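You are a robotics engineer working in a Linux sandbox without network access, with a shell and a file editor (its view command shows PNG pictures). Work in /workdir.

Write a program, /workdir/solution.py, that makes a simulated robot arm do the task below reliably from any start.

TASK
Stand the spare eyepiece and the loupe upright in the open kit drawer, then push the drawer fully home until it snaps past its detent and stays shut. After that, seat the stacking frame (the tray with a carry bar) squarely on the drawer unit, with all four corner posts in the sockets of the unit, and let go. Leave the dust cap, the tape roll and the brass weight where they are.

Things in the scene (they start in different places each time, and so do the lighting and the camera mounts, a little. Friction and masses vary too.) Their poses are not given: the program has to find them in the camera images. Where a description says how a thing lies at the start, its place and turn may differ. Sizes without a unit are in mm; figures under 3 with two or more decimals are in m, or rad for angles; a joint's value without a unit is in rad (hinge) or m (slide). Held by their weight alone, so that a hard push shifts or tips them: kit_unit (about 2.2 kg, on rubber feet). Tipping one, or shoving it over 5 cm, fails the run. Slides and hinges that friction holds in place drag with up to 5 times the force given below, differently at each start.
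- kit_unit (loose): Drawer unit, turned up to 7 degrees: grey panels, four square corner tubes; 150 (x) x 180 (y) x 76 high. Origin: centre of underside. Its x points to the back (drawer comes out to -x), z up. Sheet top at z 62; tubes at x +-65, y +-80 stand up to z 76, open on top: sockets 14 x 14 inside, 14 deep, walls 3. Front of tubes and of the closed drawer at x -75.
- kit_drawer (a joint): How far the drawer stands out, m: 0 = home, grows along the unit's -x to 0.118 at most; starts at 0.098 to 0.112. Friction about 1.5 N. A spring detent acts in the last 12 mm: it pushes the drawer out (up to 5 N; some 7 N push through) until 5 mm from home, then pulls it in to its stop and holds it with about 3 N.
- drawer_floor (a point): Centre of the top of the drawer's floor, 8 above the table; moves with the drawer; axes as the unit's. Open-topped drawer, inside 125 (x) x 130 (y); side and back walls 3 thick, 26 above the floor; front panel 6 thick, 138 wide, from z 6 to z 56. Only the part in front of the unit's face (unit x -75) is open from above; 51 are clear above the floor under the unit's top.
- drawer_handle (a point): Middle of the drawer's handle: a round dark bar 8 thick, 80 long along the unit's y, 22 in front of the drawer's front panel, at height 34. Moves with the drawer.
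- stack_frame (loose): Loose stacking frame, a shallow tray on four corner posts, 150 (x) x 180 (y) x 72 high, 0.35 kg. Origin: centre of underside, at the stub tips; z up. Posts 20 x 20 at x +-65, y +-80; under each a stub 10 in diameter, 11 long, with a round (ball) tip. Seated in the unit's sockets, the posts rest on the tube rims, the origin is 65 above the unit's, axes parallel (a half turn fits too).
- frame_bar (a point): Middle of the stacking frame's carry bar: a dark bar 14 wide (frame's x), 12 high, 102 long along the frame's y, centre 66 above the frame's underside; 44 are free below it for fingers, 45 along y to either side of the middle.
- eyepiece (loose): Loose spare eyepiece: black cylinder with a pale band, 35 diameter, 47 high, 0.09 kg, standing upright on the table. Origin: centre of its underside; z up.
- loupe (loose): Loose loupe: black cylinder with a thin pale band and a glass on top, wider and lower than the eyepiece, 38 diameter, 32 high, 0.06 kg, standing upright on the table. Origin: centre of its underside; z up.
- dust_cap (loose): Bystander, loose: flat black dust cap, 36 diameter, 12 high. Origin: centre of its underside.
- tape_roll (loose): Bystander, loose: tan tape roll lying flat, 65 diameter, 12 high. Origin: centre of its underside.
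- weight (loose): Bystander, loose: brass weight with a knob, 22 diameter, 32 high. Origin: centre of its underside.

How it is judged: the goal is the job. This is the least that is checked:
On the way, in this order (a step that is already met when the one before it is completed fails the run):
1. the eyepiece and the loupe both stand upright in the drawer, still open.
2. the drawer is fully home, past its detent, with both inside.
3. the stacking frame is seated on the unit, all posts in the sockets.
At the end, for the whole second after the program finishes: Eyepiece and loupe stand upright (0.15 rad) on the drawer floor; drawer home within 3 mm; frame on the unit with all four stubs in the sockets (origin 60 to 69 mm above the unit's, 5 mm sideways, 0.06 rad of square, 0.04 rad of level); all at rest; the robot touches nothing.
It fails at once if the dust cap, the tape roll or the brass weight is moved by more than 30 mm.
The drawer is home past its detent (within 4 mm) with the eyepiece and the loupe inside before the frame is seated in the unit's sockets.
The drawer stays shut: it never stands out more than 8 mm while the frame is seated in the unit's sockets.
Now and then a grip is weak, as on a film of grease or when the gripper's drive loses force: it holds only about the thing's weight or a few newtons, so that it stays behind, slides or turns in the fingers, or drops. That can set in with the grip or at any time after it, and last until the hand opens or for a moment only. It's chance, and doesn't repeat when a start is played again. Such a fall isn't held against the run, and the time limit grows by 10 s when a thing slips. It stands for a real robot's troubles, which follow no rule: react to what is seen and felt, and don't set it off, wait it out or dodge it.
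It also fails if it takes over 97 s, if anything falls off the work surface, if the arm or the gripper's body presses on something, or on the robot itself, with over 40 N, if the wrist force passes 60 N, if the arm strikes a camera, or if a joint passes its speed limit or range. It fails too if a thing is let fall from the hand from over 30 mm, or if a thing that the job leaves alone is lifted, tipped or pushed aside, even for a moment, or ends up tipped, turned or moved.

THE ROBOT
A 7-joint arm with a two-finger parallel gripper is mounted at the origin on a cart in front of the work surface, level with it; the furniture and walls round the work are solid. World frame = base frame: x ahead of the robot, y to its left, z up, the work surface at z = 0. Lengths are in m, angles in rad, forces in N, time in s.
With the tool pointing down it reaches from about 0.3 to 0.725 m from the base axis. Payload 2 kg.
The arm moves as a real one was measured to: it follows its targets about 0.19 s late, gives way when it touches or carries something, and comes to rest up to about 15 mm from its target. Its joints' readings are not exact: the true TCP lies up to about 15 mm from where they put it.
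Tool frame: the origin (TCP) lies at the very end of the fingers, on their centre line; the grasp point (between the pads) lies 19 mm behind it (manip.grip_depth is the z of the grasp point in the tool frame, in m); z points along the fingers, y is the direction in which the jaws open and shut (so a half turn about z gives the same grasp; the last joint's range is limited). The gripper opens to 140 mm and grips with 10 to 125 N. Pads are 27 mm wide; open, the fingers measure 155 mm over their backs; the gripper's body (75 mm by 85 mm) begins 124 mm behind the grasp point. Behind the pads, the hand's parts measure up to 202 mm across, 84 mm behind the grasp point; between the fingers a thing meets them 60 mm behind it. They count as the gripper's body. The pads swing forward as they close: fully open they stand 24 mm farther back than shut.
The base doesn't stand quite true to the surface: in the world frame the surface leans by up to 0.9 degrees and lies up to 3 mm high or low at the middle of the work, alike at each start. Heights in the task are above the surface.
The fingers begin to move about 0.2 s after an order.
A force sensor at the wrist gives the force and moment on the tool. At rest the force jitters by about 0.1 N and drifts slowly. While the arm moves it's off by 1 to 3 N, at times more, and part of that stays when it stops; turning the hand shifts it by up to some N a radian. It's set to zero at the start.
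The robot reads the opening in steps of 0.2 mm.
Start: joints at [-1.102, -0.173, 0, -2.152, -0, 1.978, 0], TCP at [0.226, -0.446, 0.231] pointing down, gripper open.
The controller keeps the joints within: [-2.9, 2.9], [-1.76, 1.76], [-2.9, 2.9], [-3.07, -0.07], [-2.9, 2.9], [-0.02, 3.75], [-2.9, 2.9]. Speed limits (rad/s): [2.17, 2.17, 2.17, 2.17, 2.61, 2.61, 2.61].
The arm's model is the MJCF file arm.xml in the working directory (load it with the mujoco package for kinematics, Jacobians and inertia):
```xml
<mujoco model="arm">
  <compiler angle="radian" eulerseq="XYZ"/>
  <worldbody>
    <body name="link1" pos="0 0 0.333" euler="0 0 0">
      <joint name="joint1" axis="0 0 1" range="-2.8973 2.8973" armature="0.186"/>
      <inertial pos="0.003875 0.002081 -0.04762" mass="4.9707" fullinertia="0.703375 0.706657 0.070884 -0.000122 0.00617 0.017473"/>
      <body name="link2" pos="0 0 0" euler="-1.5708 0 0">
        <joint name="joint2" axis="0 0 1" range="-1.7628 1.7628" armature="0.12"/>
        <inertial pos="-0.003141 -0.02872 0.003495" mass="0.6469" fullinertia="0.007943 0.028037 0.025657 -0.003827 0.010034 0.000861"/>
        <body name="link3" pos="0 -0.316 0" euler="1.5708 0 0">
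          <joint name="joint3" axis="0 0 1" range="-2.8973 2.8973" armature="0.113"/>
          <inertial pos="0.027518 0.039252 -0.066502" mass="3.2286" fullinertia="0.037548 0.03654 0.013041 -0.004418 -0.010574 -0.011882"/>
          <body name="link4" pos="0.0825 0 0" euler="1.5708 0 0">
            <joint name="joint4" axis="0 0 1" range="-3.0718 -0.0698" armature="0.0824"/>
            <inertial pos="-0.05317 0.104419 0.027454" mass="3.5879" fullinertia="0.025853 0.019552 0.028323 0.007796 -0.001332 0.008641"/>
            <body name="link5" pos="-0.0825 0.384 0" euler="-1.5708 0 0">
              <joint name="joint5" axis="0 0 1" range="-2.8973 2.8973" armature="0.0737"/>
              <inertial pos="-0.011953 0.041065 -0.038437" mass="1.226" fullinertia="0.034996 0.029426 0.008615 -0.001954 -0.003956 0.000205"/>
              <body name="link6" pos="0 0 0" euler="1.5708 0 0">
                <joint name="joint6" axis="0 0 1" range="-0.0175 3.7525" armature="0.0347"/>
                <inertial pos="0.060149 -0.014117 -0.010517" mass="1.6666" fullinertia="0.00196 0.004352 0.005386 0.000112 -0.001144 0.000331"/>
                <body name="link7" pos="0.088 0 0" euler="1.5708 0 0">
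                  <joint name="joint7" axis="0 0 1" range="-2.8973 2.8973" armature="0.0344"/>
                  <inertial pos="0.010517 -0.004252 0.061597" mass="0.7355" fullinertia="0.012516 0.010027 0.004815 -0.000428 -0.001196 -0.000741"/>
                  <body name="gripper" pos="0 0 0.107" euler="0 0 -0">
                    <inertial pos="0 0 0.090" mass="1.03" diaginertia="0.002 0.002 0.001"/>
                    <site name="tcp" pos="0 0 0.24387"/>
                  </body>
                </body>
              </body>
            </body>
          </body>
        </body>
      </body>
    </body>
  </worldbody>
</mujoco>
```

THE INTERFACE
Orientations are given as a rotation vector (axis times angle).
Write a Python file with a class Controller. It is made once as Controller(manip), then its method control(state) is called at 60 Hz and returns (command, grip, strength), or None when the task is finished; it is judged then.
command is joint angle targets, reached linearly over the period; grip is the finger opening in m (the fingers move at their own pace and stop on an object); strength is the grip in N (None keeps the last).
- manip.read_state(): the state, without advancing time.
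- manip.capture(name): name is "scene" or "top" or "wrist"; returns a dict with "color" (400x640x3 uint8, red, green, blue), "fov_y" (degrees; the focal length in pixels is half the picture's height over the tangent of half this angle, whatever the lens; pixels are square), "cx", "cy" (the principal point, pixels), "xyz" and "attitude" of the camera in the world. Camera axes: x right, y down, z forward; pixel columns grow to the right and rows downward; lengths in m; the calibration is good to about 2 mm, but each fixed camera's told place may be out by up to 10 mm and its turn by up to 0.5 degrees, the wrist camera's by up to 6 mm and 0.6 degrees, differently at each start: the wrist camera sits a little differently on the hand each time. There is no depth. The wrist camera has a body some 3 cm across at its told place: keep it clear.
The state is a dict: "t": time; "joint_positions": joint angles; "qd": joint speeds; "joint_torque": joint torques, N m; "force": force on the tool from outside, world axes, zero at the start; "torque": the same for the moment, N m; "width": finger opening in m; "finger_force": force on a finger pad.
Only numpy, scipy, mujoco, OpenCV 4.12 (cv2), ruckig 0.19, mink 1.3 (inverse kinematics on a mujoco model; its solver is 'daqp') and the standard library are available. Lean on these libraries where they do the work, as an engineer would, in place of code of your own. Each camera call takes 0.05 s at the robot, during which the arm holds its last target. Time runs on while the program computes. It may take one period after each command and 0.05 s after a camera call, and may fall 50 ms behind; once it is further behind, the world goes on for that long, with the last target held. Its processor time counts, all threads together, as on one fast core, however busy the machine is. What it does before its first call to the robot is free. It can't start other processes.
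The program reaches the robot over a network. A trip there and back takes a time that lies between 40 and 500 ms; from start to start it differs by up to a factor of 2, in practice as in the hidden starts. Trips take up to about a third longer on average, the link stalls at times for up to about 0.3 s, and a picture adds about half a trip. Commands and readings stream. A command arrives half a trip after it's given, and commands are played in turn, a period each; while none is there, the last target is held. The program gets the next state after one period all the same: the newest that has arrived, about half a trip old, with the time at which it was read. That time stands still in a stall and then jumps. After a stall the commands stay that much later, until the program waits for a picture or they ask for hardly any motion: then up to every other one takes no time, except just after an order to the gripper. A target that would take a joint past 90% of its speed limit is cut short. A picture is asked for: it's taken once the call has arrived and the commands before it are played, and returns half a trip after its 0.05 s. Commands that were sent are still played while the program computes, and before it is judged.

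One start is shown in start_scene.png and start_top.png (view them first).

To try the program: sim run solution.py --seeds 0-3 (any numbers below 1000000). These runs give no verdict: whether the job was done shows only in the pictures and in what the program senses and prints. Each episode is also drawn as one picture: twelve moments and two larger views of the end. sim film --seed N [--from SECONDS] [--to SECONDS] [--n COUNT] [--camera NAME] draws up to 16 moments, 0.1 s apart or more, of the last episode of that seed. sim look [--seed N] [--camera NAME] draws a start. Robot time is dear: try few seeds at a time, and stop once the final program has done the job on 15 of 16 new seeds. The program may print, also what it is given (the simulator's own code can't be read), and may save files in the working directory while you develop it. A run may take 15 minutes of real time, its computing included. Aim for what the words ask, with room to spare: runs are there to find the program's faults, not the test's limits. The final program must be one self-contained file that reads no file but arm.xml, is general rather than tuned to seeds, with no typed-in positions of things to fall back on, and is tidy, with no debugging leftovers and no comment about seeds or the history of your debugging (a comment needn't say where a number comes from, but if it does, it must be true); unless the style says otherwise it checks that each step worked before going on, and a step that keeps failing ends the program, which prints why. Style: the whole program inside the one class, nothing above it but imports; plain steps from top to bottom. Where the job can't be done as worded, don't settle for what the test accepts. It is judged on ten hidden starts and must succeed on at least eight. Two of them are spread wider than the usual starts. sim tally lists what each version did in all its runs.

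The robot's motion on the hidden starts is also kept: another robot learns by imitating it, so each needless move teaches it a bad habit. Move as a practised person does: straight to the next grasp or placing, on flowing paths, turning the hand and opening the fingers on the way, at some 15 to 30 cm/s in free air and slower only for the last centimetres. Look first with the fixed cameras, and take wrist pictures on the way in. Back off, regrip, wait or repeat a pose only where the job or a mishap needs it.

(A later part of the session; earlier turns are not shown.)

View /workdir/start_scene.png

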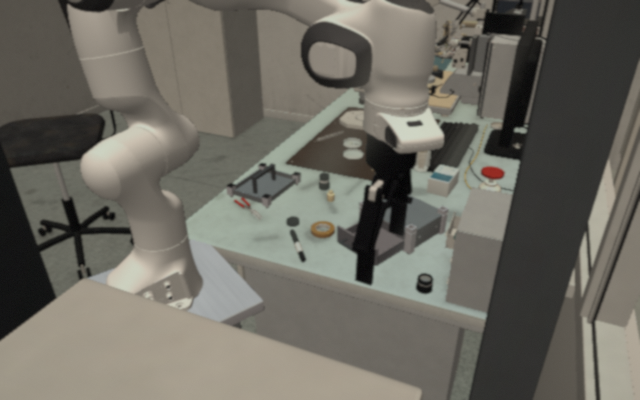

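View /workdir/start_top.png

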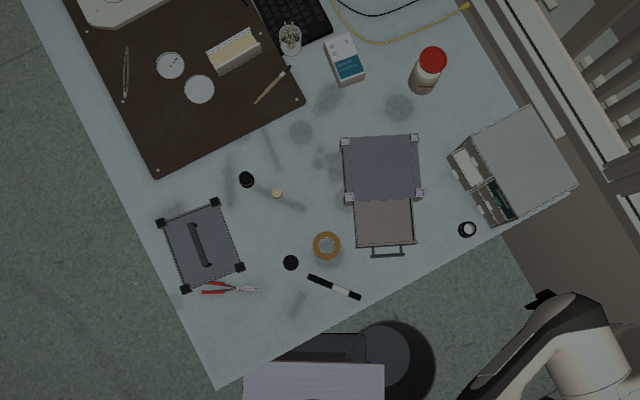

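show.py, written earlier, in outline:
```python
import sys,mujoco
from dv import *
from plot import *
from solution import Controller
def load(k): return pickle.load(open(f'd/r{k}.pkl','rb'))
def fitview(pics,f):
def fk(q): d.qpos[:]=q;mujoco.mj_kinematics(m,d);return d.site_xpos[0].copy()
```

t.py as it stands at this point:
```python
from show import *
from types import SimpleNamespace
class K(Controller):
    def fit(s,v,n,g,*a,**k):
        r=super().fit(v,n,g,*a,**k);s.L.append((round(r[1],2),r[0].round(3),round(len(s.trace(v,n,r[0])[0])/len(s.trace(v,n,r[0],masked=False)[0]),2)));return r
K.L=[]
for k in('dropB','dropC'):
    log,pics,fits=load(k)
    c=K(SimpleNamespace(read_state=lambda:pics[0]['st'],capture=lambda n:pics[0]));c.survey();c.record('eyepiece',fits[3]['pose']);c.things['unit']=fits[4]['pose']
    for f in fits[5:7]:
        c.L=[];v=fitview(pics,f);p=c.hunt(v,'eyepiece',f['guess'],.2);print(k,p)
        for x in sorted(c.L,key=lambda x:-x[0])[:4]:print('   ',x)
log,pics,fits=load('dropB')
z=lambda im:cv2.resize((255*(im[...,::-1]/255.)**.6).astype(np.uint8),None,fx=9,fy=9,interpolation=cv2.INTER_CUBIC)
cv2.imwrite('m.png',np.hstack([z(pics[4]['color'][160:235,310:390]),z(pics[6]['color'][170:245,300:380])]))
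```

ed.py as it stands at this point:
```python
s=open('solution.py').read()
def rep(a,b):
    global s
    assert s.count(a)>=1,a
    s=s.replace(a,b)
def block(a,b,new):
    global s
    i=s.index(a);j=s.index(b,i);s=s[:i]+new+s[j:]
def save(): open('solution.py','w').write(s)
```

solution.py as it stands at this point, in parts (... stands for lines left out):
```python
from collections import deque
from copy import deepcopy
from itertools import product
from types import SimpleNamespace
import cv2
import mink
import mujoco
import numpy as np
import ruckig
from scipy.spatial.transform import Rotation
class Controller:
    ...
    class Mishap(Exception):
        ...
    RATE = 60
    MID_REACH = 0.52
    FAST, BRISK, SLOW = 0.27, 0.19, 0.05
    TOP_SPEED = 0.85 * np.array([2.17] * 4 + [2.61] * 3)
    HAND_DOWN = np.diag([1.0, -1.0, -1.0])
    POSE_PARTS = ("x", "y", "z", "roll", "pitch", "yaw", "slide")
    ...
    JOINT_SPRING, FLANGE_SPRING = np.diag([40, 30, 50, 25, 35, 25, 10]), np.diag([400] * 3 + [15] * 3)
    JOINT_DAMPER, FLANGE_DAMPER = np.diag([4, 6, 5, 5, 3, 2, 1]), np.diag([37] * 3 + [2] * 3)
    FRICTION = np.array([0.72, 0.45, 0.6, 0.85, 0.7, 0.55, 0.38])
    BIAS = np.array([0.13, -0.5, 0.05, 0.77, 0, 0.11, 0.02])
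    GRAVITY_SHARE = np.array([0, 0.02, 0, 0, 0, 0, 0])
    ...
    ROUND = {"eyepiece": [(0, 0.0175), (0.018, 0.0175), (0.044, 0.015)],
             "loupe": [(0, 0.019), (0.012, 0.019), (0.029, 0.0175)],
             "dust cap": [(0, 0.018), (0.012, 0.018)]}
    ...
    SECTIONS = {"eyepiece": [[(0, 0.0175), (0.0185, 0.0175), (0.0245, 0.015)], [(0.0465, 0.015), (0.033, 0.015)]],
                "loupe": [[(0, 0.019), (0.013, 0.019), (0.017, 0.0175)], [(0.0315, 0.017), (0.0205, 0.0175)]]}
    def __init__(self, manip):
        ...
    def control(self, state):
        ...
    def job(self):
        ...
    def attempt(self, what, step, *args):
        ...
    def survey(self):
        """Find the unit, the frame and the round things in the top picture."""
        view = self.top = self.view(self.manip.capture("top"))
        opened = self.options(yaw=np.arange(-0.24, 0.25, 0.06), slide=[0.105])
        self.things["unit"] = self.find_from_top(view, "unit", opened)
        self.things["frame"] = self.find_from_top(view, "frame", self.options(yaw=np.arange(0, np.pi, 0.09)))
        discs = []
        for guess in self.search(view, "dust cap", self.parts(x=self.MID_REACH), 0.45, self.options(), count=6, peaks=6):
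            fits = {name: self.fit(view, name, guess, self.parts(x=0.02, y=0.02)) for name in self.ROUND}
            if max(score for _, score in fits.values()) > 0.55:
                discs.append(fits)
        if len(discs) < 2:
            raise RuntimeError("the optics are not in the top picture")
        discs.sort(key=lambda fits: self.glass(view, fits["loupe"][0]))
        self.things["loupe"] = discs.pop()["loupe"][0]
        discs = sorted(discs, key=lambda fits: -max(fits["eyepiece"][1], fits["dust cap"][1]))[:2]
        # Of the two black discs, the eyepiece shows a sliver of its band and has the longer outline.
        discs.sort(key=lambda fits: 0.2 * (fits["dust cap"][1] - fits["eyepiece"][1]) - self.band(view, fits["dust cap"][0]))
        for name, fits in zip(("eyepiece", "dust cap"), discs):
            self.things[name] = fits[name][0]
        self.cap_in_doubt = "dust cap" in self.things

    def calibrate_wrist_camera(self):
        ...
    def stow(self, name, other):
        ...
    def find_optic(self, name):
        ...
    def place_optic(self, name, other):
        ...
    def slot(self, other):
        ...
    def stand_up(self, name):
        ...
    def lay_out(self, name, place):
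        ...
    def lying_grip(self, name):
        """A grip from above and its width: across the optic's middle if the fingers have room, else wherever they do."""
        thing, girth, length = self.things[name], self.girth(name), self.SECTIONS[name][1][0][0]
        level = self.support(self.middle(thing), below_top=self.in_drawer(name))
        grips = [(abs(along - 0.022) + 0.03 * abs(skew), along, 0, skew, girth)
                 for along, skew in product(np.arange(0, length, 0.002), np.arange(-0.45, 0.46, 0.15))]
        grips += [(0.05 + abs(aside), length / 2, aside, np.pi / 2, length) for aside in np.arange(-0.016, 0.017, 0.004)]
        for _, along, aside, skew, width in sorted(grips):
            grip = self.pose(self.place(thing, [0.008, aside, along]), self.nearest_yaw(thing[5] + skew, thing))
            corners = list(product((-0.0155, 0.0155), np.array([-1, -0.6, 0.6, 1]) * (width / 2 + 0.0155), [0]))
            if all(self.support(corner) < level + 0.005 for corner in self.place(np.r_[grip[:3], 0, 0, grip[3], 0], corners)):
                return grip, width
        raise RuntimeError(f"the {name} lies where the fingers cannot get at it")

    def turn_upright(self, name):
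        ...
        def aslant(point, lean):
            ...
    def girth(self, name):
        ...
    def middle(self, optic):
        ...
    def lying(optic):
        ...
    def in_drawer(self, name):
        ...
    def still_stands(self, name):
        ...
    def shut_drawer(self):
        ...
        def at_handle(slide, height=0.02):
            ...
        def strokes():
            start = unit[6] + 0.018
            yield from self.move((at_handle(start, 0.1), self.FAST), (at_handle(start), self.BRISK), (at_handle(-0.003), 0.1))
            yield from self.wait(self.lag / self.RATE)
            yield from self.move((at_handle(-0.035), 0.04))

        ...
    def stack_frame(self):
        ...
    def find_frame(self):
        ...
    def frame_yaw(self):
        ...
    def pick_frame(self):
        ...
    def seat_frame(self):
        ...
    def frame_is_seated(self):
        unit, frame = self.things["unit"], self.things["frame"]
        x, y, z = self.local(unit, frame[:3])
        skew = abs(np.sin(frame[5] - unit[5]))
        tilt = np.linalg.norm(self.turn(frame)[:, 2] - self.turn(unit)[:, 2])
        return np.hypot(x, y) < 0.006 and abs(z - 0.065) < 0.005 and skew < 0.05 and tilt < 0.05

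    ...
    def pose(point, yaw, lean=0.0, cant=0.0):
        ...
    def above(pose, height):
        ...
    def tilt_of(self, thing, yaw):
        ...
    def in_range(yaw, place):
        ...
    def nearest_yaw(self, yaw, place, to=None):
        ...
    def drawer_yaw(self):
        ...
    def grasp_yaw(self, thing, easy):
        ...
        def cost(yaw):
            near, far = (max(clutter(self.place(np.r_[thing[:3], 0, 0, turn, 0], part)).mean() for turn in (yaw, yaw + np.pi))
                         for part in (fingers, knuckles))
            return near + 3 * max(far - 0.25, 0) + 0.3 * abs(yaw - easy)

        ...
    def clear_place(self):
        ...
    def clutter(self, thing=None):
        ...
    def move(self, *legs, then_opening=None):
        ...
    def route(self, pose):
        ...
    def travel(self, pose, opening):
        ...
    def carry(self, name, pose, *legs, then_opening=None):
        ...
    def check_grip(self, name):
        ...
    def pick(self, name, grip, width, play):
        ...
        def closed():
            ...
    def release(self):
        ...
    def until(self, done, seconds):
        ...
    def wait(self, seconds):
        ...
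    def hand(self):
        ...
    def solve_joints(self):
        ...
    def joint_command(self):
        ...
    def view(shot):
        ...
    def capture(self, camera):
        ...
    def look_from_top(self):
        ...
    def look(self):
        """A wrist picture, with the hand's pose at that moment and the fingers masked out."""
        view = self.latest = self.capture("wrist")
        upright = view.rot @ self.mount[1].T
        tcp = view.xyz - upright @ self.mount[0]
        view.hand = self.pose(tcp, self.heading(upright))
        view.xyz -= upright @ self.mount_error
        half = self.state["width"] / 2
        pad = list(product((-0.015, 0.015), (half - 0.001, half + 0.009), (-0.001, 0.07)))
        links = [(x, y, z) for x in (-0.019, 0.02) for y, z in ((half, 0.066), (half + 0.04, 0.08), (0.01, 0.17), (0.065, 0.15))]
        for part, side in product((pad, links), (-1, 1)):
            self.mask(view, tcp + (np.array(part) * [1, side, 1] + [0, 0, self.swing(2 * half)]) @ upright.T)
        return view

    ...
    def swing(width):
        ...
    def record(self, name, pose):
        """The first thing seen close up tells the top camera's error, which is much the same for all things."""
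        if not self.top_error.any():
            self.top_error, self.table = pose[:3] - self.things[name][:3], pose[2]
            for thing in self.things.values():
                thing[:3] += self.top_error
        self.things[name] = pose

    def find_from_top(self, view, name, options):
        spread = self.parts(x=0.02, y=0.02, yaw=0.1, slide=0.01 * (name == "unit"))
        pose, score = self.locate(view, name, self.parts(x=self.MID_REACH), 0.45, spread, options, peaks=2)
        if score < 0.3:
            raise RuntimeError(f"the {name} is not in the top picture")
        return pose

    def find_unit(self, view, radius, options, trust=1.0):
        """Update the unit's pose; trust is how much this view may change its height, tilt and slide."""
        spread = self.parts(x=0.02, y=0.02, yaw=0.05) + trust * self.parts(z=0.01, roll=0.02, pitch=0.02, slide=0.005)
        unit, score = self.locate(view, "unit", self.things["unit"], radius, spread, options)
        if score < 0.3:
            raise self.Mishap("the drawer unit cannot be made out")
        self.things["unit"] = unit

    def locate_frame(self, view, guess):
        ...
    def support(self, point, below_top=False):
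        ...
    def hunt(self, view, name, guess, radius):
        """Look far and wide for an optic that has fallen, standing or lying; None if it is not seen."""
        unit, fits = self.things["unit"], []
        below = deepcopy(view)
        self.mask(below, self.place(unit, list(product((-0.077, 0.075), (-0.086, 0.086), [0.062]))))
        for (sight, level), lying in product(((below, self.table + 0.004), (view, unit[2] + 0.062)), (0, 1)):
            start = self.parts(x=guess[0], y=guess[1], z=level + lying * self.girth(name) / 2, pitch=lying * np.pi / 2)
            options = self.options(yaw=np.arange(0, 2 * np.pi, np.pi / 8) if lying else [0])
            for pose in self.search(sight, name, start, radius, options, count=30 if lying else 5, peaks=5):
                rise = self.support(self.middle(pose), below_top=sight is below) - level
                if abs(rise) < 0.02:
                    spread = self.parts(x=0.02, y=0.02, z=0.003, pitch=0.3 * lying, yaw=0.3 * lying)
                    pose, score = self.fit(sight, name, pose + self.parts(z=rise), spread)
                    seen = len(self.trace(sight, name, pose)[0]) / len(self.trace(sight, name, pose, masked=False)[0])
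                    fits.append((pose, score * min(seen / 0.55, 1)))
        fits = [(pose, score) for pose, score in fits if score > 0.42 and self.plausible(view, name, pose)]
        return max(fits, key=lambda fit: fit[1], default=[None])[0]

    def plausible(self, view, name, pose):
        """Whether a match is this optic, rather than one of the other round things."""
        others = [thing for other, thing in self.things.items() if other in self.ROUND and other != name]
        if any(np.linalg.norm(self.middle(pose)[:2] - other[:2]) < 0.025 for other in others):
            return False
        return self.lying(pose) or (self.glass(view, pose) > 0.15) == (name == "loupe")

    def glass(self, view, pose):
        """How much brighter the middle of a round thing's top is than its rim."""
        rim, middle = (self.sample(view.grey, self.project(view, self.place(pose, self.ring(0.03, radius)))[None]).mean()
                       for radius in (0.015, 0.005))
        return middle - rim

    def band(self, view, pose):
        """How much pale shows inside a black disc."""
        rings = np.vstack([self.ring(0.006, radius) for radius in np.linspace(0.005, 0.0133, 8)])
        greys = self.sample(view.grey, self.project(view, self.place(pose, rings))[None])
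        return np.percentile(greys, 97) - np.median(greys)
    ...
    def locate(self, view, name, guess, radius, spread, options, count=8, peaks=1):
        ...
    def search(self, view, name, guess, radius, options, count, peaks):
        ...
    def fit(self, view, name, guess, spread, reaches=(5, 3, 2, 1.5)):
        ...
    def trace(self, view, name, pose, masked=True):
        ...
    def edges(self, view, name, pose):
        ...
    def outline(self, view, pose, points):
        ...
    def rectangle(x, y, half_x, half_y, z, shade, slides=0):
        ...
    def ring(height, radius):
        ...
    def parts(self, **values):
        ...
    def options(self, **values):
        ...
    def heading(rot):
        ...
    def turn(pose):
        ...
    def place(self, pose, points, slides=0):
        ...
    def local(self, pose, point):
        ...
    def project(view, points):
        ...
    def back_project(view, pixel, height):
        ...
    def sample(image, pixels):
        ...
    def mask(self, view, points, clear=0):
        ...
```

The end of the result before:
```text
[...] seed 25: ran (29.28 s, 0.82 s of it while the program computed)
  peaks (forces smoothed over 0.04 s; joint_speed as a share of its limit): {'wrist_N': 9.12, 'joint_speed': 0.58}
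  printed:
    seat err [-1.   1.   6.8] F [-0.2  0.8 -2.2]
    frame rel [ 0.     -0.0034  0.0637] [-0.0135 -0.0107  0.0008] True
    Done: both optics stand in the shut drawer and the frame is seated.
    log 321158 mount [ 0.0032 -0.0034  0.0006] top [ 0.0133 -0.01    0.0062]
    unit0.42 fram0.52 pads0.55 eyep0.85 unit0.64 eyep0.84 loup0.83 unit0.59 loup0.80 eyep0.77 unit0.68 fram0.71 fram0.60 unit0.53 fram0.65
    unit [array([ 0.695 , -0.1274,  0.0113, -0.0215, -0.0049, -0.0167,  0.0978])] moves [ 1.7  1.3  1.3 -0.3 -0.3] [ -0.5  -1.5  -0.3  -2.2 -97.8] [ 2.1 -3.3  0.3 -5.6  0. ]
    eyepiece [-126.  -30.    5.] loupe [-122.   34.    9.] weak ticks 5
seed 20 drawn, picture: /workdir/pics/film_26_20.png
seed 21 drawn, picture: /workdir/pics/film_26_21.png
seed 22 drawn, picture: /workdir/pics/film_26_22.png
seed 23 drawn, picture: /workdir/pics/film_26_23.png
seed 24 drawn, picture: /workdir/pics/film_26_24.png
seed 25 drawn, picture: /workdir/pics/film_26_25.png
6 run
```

```bash
cd /workdir; python show.py 337253
```

View /workdir/m.png

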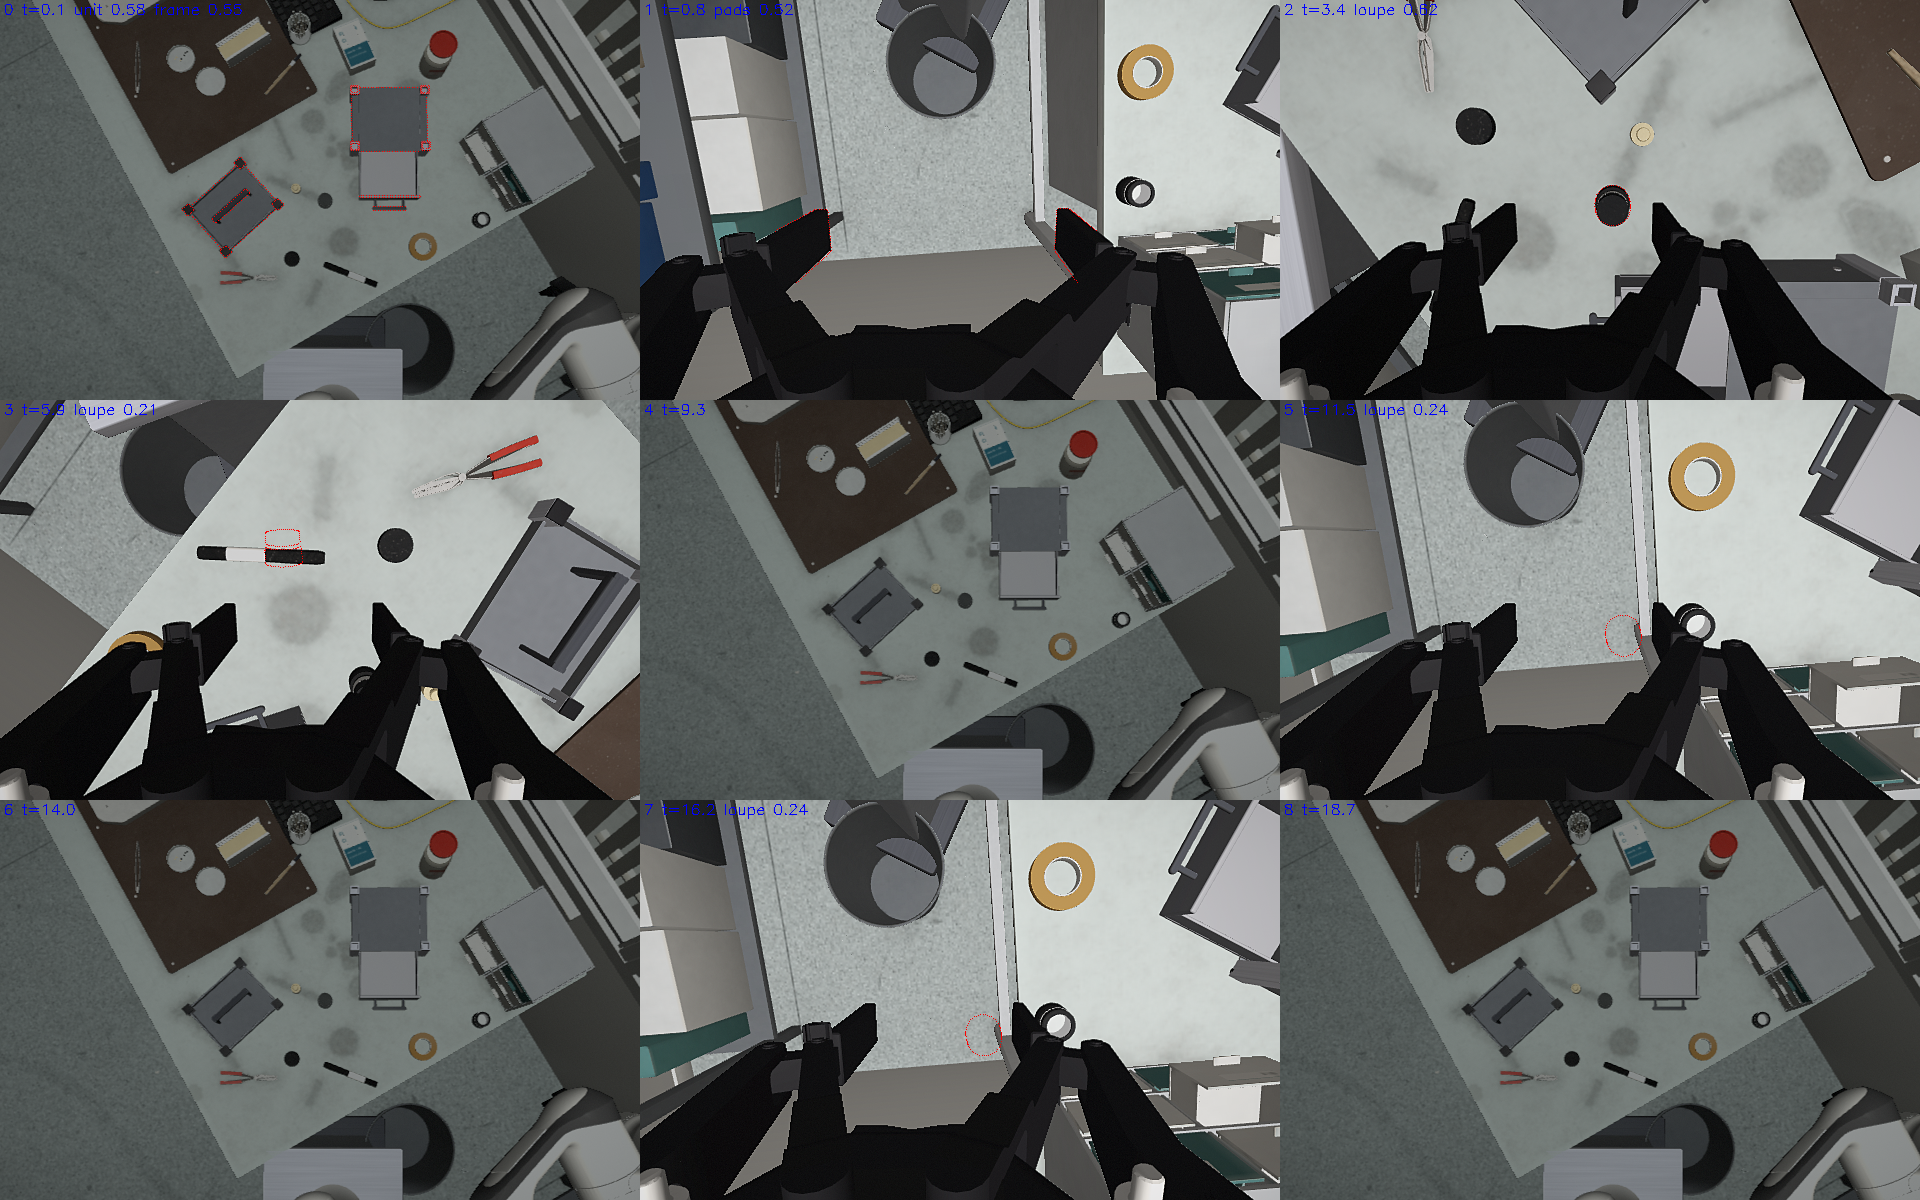

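```bash
cd /workdir; cp d/r337253.pkl d/rmiss.pkl; cat > t.py <<'E'
from show import *
log,pics,fits=load('miss');v=C.view(pics[0])
for n in('dust cap','loupe'):
  print(n)
  for g in C.search(v,n,C.parts(x=.52),.45,C.options(),12,12):
    r={k:C.fit(v,k,g,C.parts(x=.02,y=.02)) for k in C.ROUND};print(g[:2],np.array([x[1] for x in r.values()]),round(C.glass(v,r['loupe'][0]),2))
E
python t.py
```

```text
dust cap
[0.3502 0.1066] [0.8506 0.625  0.8681] -0.16
[0.4866 0.0305] [0.8426 0.5218 0.7716] -0.05
[ 0.8002 -0.2371] [0.3306 0.3281 0.3955] -0.07
[0.4684 0.3506] [0.1948 0.3539 0.3222] -0.23
[0.3702 0.2611] [0.2429 0.2472 0.2855] -0.24
[0.5762 0.2303] [0.2234 0.2393 0.236 ] -0.19
[ 0.596  -0.3788] [0.2211 0.2582 0.2929] 0.14
[ 0.4438 -0.3401] [0.724  0.8381 0.5583] 0.79
[ 0.6585 -0.3375] [0.3658 0.2959 0.3336] -0.06
[ 0.3004 -0.0797] [0.3057 0.2565 0.2931] 0.2
[0.5658 0.3914] [0.2762 0.2676 0.287 ] 0.08
[ 0.81   -0.2108] [0.2027 0.2945 0.3405] -0.09
loupe
[0.3485 0.1062] [0.8582 0.6319 0.8718] -0.15
[0.4844 0.0303] [0.8355 0.5206 0.7746] -0.05
[ 0.444  -0.3364] [0.7287 0.8366 0.5812] 0.79
[ 0.8114 -0.21  ] [0.2309 0.2669 0.3438] -0.08
[0.9377 0.0112] [0.3029 0.3111 0.3379] -0.04
[ 0.8504 -0.0589] [0.3156 0.3398 0.3063] -0.01
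[0.564  0.2338] [0.3627 0.3076 0.3225] -0.19
[ 0.5481 -0.3903] [0.4271 0.4089 0.3152] -0.17
[0.9148 0.0934] [0.4117 0.4396 0.4836] 0.02
[ 0.4915 -0.4286] [0.4526 0.4138 0.3989] -0.17
[ 0.7991 -0.2338] [0.3334 0.3005 0.3812] -0.07
[ 0.5361 -0.3688] [0.3555 0.3774 0.4257] 0.07
```

```bash
cd /workdir; python - <<'E'
from ed import *
block("        discs = []\n","        discs = sorted(discs, key=lambda fits: -max",'''        discs = self.find_discs(view)
        discs.sort(key=lambda fits: self.glass(view, fits["loupe"][0]))
        if len(discs) < 2 or self.glass(view, discs[-1]["loupe"][0]) < 0.15:
            raise RuntimeError("the optics are not in the top picture")
        self.things["loupe"] = discs.pop()["loupe"][0]
''')
rep('''    def find_unit(self, view''','''    def find_discs(self, view):
        """The round black things in the top picture, each as its fits to all three outlines."""
        discs, spread = [], self.parts(x=0.02, y=0.02)
        for shape in self.ROUND:
            for guess in self.search(view, shape, self.parts(x=self.MID_REACH), 0.45, self.options(), count=10, peaks=10):
                known = any(np.linalg.norm(guess[:2] - fits[shape][0][:2]) < 0.02 for fits in discs)
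                if not known and self.fit(view, shape, guess, spread)[1] > 0.58:
                    discs.append({name: self.fit(view, name, guess, spread) for name in self.ROUND})
        return discs

    def find_unit(self, view''')
block("    def plausible(","    def glass(",'''    def plausible(self, view, name, pose):
        """Whether a match is this optic, rather than one of the other round things or some likeness of outline."""
        others = [thing for other, thing in self.things.items() if other in self.ROUND and other != name]
        if any(np.linalg.norm(self.middle(pose)[:2] - other[:2]) < 0.025 for other in others):
            return False
        if not self.lying(pose):
            return (self.glass(view, pose) > 0.15) == (name == "loupe")
        inside = list(product([-0.01], np.linspace(-0.011, 0.011, 5), (0.004, 0.011, self.SECTIONS[name][1][0][0] - 0.006)))
        pixels = self.project(view, self.place(pose, inside))[None]
        greys = self.sample(view.grey, pixels)[self.sample(view.clear, pixels) > 0.99]
        return greys.size > 3 and np.mean(greys < 0.62) > 0.8

''')
rep('''                    fits.append((pose, score * min(seen / 0.55, 1)))
        fits = [(pose, score) for pose, score in fits if score > 0.42 and self.plausible(view, name, pose)]
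''','''                    score *= min(seen / 0.55, 1)
                    if score > 0.42 and self.plausible(sight, name, pose):
                        fits.append((pose, score))
''')
rep("        if not self.top_error.any():\n","        if not self.top_error.any() and not self.lying(pose) and np.linalg.norm((pose - self.things[name])[:2]) < 0.06:\n")
rep("np.hypot(x, y) < 0.006 and abs(z","np.hypot(x, y) < 0.008 and abs(z")
rep('''            if all(self.support(corner) < level + 0.005 for corner in self.place(np.r_[grip[:3], 0, 0, grip[3], 0], corners)):
''','''            corners = self.place(np.r_[grip[:3], 0, 0, grip[3], 0], corners)
            if all(self.support(corner) < level + 0.005 for corner in corners):
''')
rep('''            yield from self.move((at_handle(start, 0.1), self.FAST), (at_handle(start), self.BRISK), (at_handle(-0.003), 0.1))
''','''            yield from self.move((at_handle(start, 0.1), self.FAST), (at_handle(start), self.BRISK),
                                 (at_handle(-0.003), 0.1))
''')
rep('''            near, far = (max(clutter(self.place(np.r_[thing[:3], 0, 0, turn, 0], part)).mean() for turn in (yaw, yaw + np.pi))
                         for part in (fingers, knuckles))
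''','''            sides = [np.r_[thing[:3], 0, 0, turn, 0] for turn in (yaw, yaw + np.pi)]
            near, far = (max(clutter(self.place(side, part)).mean() for side in sides) for part in (fingers, knuckles))
''')
rep('''        links = [(x, y, z) for x in (-0.019, 0.02) for y, z in ((half, 0.066), (half + 0.04, 0.08), (0.01, 0.17), (0.065, 0.15))]
''','''        links = [(x, y, z) for x in (-0.019, 0.02)
                 for y, z in ((half, 0.066), (half + 0.04, 0.08), (0.01, 0.17), (0.065, 0.15))]
''')
save()
E
for s in $(seq 200 239); do sim look --seed $s --camera top >/dev/null; done
cat > t.py <<'E'
from show import *
from types import SimpleNamespace
import glob
base=load(337185)[1][0]
files=sorted(glob.glob('pics/look_*.png'),key=lambda f:int(f[10:-4]))[24:]
tops=[pickle.load(open(f,'rb'))[1][0] for f in sorted(glob.glob('d/r3*.pkl'))]
n0=len(tops);tops+=[dict(base,color=cv2.imread(f)[...,::-1].copy()) for f in files]
class K(Controller):
    def find_discs(s,v): s.dd=super().find_discs(v);s.nd=len(s.dd);s.mn=min(max(x[1] for x in f.values()) for f in s.dd);return s.dd
    def locate(s,*a,**k): r=super().locate(*a,**k);s.sc=getattr(s,'sc',[])+[r[1]];return r
ims=[]
for i,p in enumerate(tops):
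    c=K(SimpleNamespace(read_state=lambda:base['st'],capture=lambda n:p));t=time.process_time();c.survey();t=time.process_time()-t
    im=cv2.convertScaleAbs(p['color'][...,::-1],alpha=1.5);v=c.top
    for n,x in c.things.items():
        for q in c.trace(v,n,x)[3]: cv2.circle(im,(int(round(q[0])),int(round(q[1]))),int(n in('eyepiece','loupe')),{'eyepiece':(0,0,255),'loupe':(255,0,0)}.get(n,(0,255,0)),-1)
    ys=[]
    for n in('eyepiece','loupe'):
        x=c.things[n];y=c.grasp_yaw(x,c.drawer_yaw());ys.append(y-c.drawer_yaw())
        a,b=c.project(v,c.place(np.r_[x[:3],0,0,y,0],[[0,.09,0],[0,-.09,0]])).astype(int);cv2.line(im,a,b,(0,0,255) if n=='eyepiece' else (255,0,0))
    print(i,round(t,2),c.nd,round(c.mn,2),np.round(c.sc,2),np.round(ys,2),'band',[round(float(c.band(v,c.things[n])),3) for n in('eyepiece','dust cap')],c.things['dust cap'][:2].round(2))
    if i>=n0: ims.append(cv2.resize(im[60:330,130:530],None,fx=.8,fy=.8,interpolation=cv2.INTER_AREA))
cv2.imwrite('m.png',np.vstack([np.hstack(ims[i:i+5]) for i in range(0,40,5)]))
for k in('dropA','dropB','dropC','miss'):
    log,pics,fits=load(k);c=K(SimpleNamespace(read_state=lambda:pics[0]['st'],capture=lambda n:pics[0]));c.survey();n=fits[3]['name']
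    if k=='miss': print(k,c.hunt(fitview(pics,fits[3]),'loupe',fits[3]['guess'],.2));continue
    c.record(n,fits[3]['pose']);c.things['unit']=fits[4]['pose']
    for f in fits:
        if f['name']=='eyepiece' and f['score']<.6: print(k,c.hunt(fitview(pics,f),'eyepiece',f['guess'],.2))
E
python t.py
```

View /workdir/m.png

```text
0 0.57 3 0.85 [0.52 0.6 ] [-0.3 -0. ] band [0.093, 0.012] [0.34 0.09]
1 0.56 3 0.83 [0.53 0.58] [-0. -0.] band [0.109, 0.013] [0.36 0.07]
2 0.55 3 0.85 [0.54 0.6 ] [-0. -0.] band [0.046, 0.016] [0.34 0.07]
3 0.61 3 0.85 [0.54 0.54] [-0. -0.] band [0.034, 0.011] [0.39 0.06]
4 0.57 3 0.84 [0.42 0.52] [ 0.15 -0.  ] band [0.074, 0.008] [0.36 0.08]
5 0.55 3 0.84 [0.53 0.67] [ 0.9 -0. ] band [0.185, 0.019] [0.4  0.08]
6 0.55 3 0.85 [0.48 0.59] [-0.  -0.3] band [0.155, 0.016] [0.4  0.05]
7 0.58 3 0.84 [0.52 0.62] [-0. -0.] band [0.041, 0.018] [0.35 0.08]
8 0.59 3 0.83 [0.51 0.63] [-0.  -0.3] band [0.06, 0.015] [0.39 0.07]
9 0.58 3 0.84 [0.58 0.55] [-0.    0.45] band [0.014, 0.016] [0.35 0.11]
10 0.55 3 0.84 [0.46 0.52] [ 0.3 -0. ] band [0.06, 0.007] [0.41 0.13]
11 0.56 3 0.87 [0.52 0.56] [-0.   -0.15] band [0.103, 0.018] [0.39 0.06]
12 0.57 3 0.83 [0.53 0.55] [-0.    0.45] band [0.126, 0.015] [0.35 0.1 ]
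13 0.55 3 0.85 [0.49 0.6 ] [0.15 0.3 ] band [0.065, 0.016] [0.35 0.07]
14 0.55 3 0.83 [0.52 0.62] [-0. -0.] band [0.263, 0.012] [0.33 0.07]
15 0.57 3 0.81 [0.44 0.59] [-0.    0.15] band [0.118, 0.018] [0.34 0.07]
16 0.56 3 0.74 [0.38 0.48] [-0. -0.] band [0.122, 0.014] [0.32 0.1 ]
17 0.57 3 0.8 [0.43 0.55] [-0. -0.] band [0.129, 0.016] [0.41 0.08]
18 0.57 3 0.82 [0.39 0.56] [ 1.2 -0. ] band [0.176, 0.013] [0.33 0.09]
19 0.58 3 0.77 [0.43 0.61] [-0. -0.] band [0.154, 0.014] [0.32 0.08]
20 0.57 3 0.81 [0.52 0.52] [-0.   0.3] band [0.322, 0.013] [0.37 0.09]
21 0.58 3 0.76 [0.35 0.44] [ 0.15 -0.  ] band [0.039, 0.007] [0.35 0.12]
22 0.61 3 0.79 [0.4  0.39] [0.3  0.45] band [0.111, 0.017] [0.33 0.11]
23 0.59 3 0.75 [0.47 0.44] [-0. -0.] band [0.09, 0.014] [0.37 0.09]
24 0.59 3 0.78 [0.42 0.45] [ 0.3  -0.15] band [0.101, 0.009] [0.34 0.08]
25 0.59 3 0.78 [0.44 0.49] [-0.15  0.3 ] band [0.129, 0.012] [0.35 0.09]
26 0.59 3 0.73 [0.4  0.47] [-0.   0.3] band [0.149, 0.015] [0.36 0.08]
27 0.57 3 0.77 [0.37 0.41] [-0. -0.] band [0.087, 0.007] [0.39 0.06]
28 0.55 3 0.8 [0.47 0.46] [-0.   -0.15] band [0.056, 0.009] [0.4  0.05]
29 0.58 3 0.8 [0.43 0.51] [-0. -0.] band [0.084, 0.007] [0.36 0.09]
30 0.59 3 0.82 [0.5  0.57] [0.15 0.45] band [0.078, 0.018] [0.36 0.15]
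31 0.59 3 0.76 [0.44 0.42] [-0. -0.] band [0.033, 0.016] [0.38 0.11]
32 0.61 3 0.75 [0.43 0.41] [0.75 0.3 ] band [0.082, 0.01] [0.34 0.11]
33 0.59 3 0.8 [0.37 0.43] [-0. -0.] band [0.11, 0.015] [0.38 0.09]
34 0.61 3 0.78 [0.39 0.5 ] [-0. -0.] band [0.048, 0.029] [0.38 0.1 ]
35 0.58 3 0.8 [0.39 0.39] [-0.   1.2] band [0.007, 0.012] [0.34 0.18]
36 0.59 3 0.8 [0.36 0.45] [ 0.45 -0.  ] band [0.08, 0.008] [0.37 0.09]
37 0.6 3 0.81 [0.4  0.44] [1.5  0.45] band [0.101, 0.007] [0.35 0.11]
38 0.58 3 0.69 [0.36 0.37] [-0. -0.] band [0.104, 0.022] [0.35 0.1 ]
39 0.58 3 0.75 [0.39 0.48] [-0.   -0.15] band [0.073, 0.008] [0.35 0.07]
40 0.57 3 0.79 [0.42 0.53] [-0.  -0.6] band [0.097, 0.015] [0.36 0.08]
41 0.57 3 0.8 [0.39 0.43] [-0. -0.] band [0.09, 0.01] [0.35 0.08]
42 0.57 3 0.82 [0.34 0.5 ] [-0. -0.] band [0.104, 0.011] [0.37 0.1 ]
43 0.58 3 0.79 [0.44 0.41] [ 0.15 -0.  ] band [0.077, 0.008] [0.32 0.07]
44 0.55 3 0.76 [0.37 0.56] [-0.    0.15] band [0.075, 0.008] [0.35 0.11]
45 0.55 3 0.79 [0.49 0.58] [-0. -0.] band [0.094, 0.019] [0.36 0.1 ]
46 0.58 3 0.79 [0.37 0.46] [ 0.15 -0.  ] band [0.052, 0.006] [0.33 0.11]
47 0.57 3 0.77 [0.39 0.41] [-0. -0.] band [0.074, 0.017] [0.37 0.11]
48 0.57 3 0.78 [0.43 0.56] [-0.3 -0. ] band [0.078, 0.016] [0.38 0.08]
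49 0.58 3 0.82 [0.49 0.59] [-0.   0.3] band [0.196, 0.017] [0.33 0.08]
50 0.56 3 0.77 [0.42 0.45] [ 0.45 -0.  ] band [0.14, 0.008] [0.35 0.09]
51 0.61 3 0.76 [0.43 0.41] [-0.    0.45] band [0.054, 0.013] [0.33 0.08]
52 0.6 3 0.8 [0.41 0.54] [-0. -0.] band [0.106, 0.014] [0.34 0.11]
53 0.57 3 0.8 [0.44 0.53] [-0.   -0.75] band [0.165, 0.017] [0.35 0.12]
54 0.56 3 0.75 [0.41 0.42] [ 0.3  -0.45] band [0.064, 0.013] [0.34 0.12]
dropA [ 0.5798  0.1215  0.0255  0.      1.5426 -0.1225  0.    ]
dropA [ 0.5812  0.1208  0.0249  0.      1.5125 -0.1179  0.    ]
dropB [ 0.6399 -0.1803  0.0379  0.      2.0005  2.9424  0.    ]
dropB None
dropB None
dropB None
dropC [ 0.5833 -0.1557  0.0367  0.      1.5089  5.8034  0.    ]
dropC [ 0.5843 -0.1553  0.0364  0.      1.509   5.8019  0.    ]
dropC [ 0.5843 -0.1553  0.0366  0.      1.5056  5.798   0.    ]
dropC [ 0.5842 -0.1553  0.0365  0.      1.5057  5.8036  0.    ]
miss None
```

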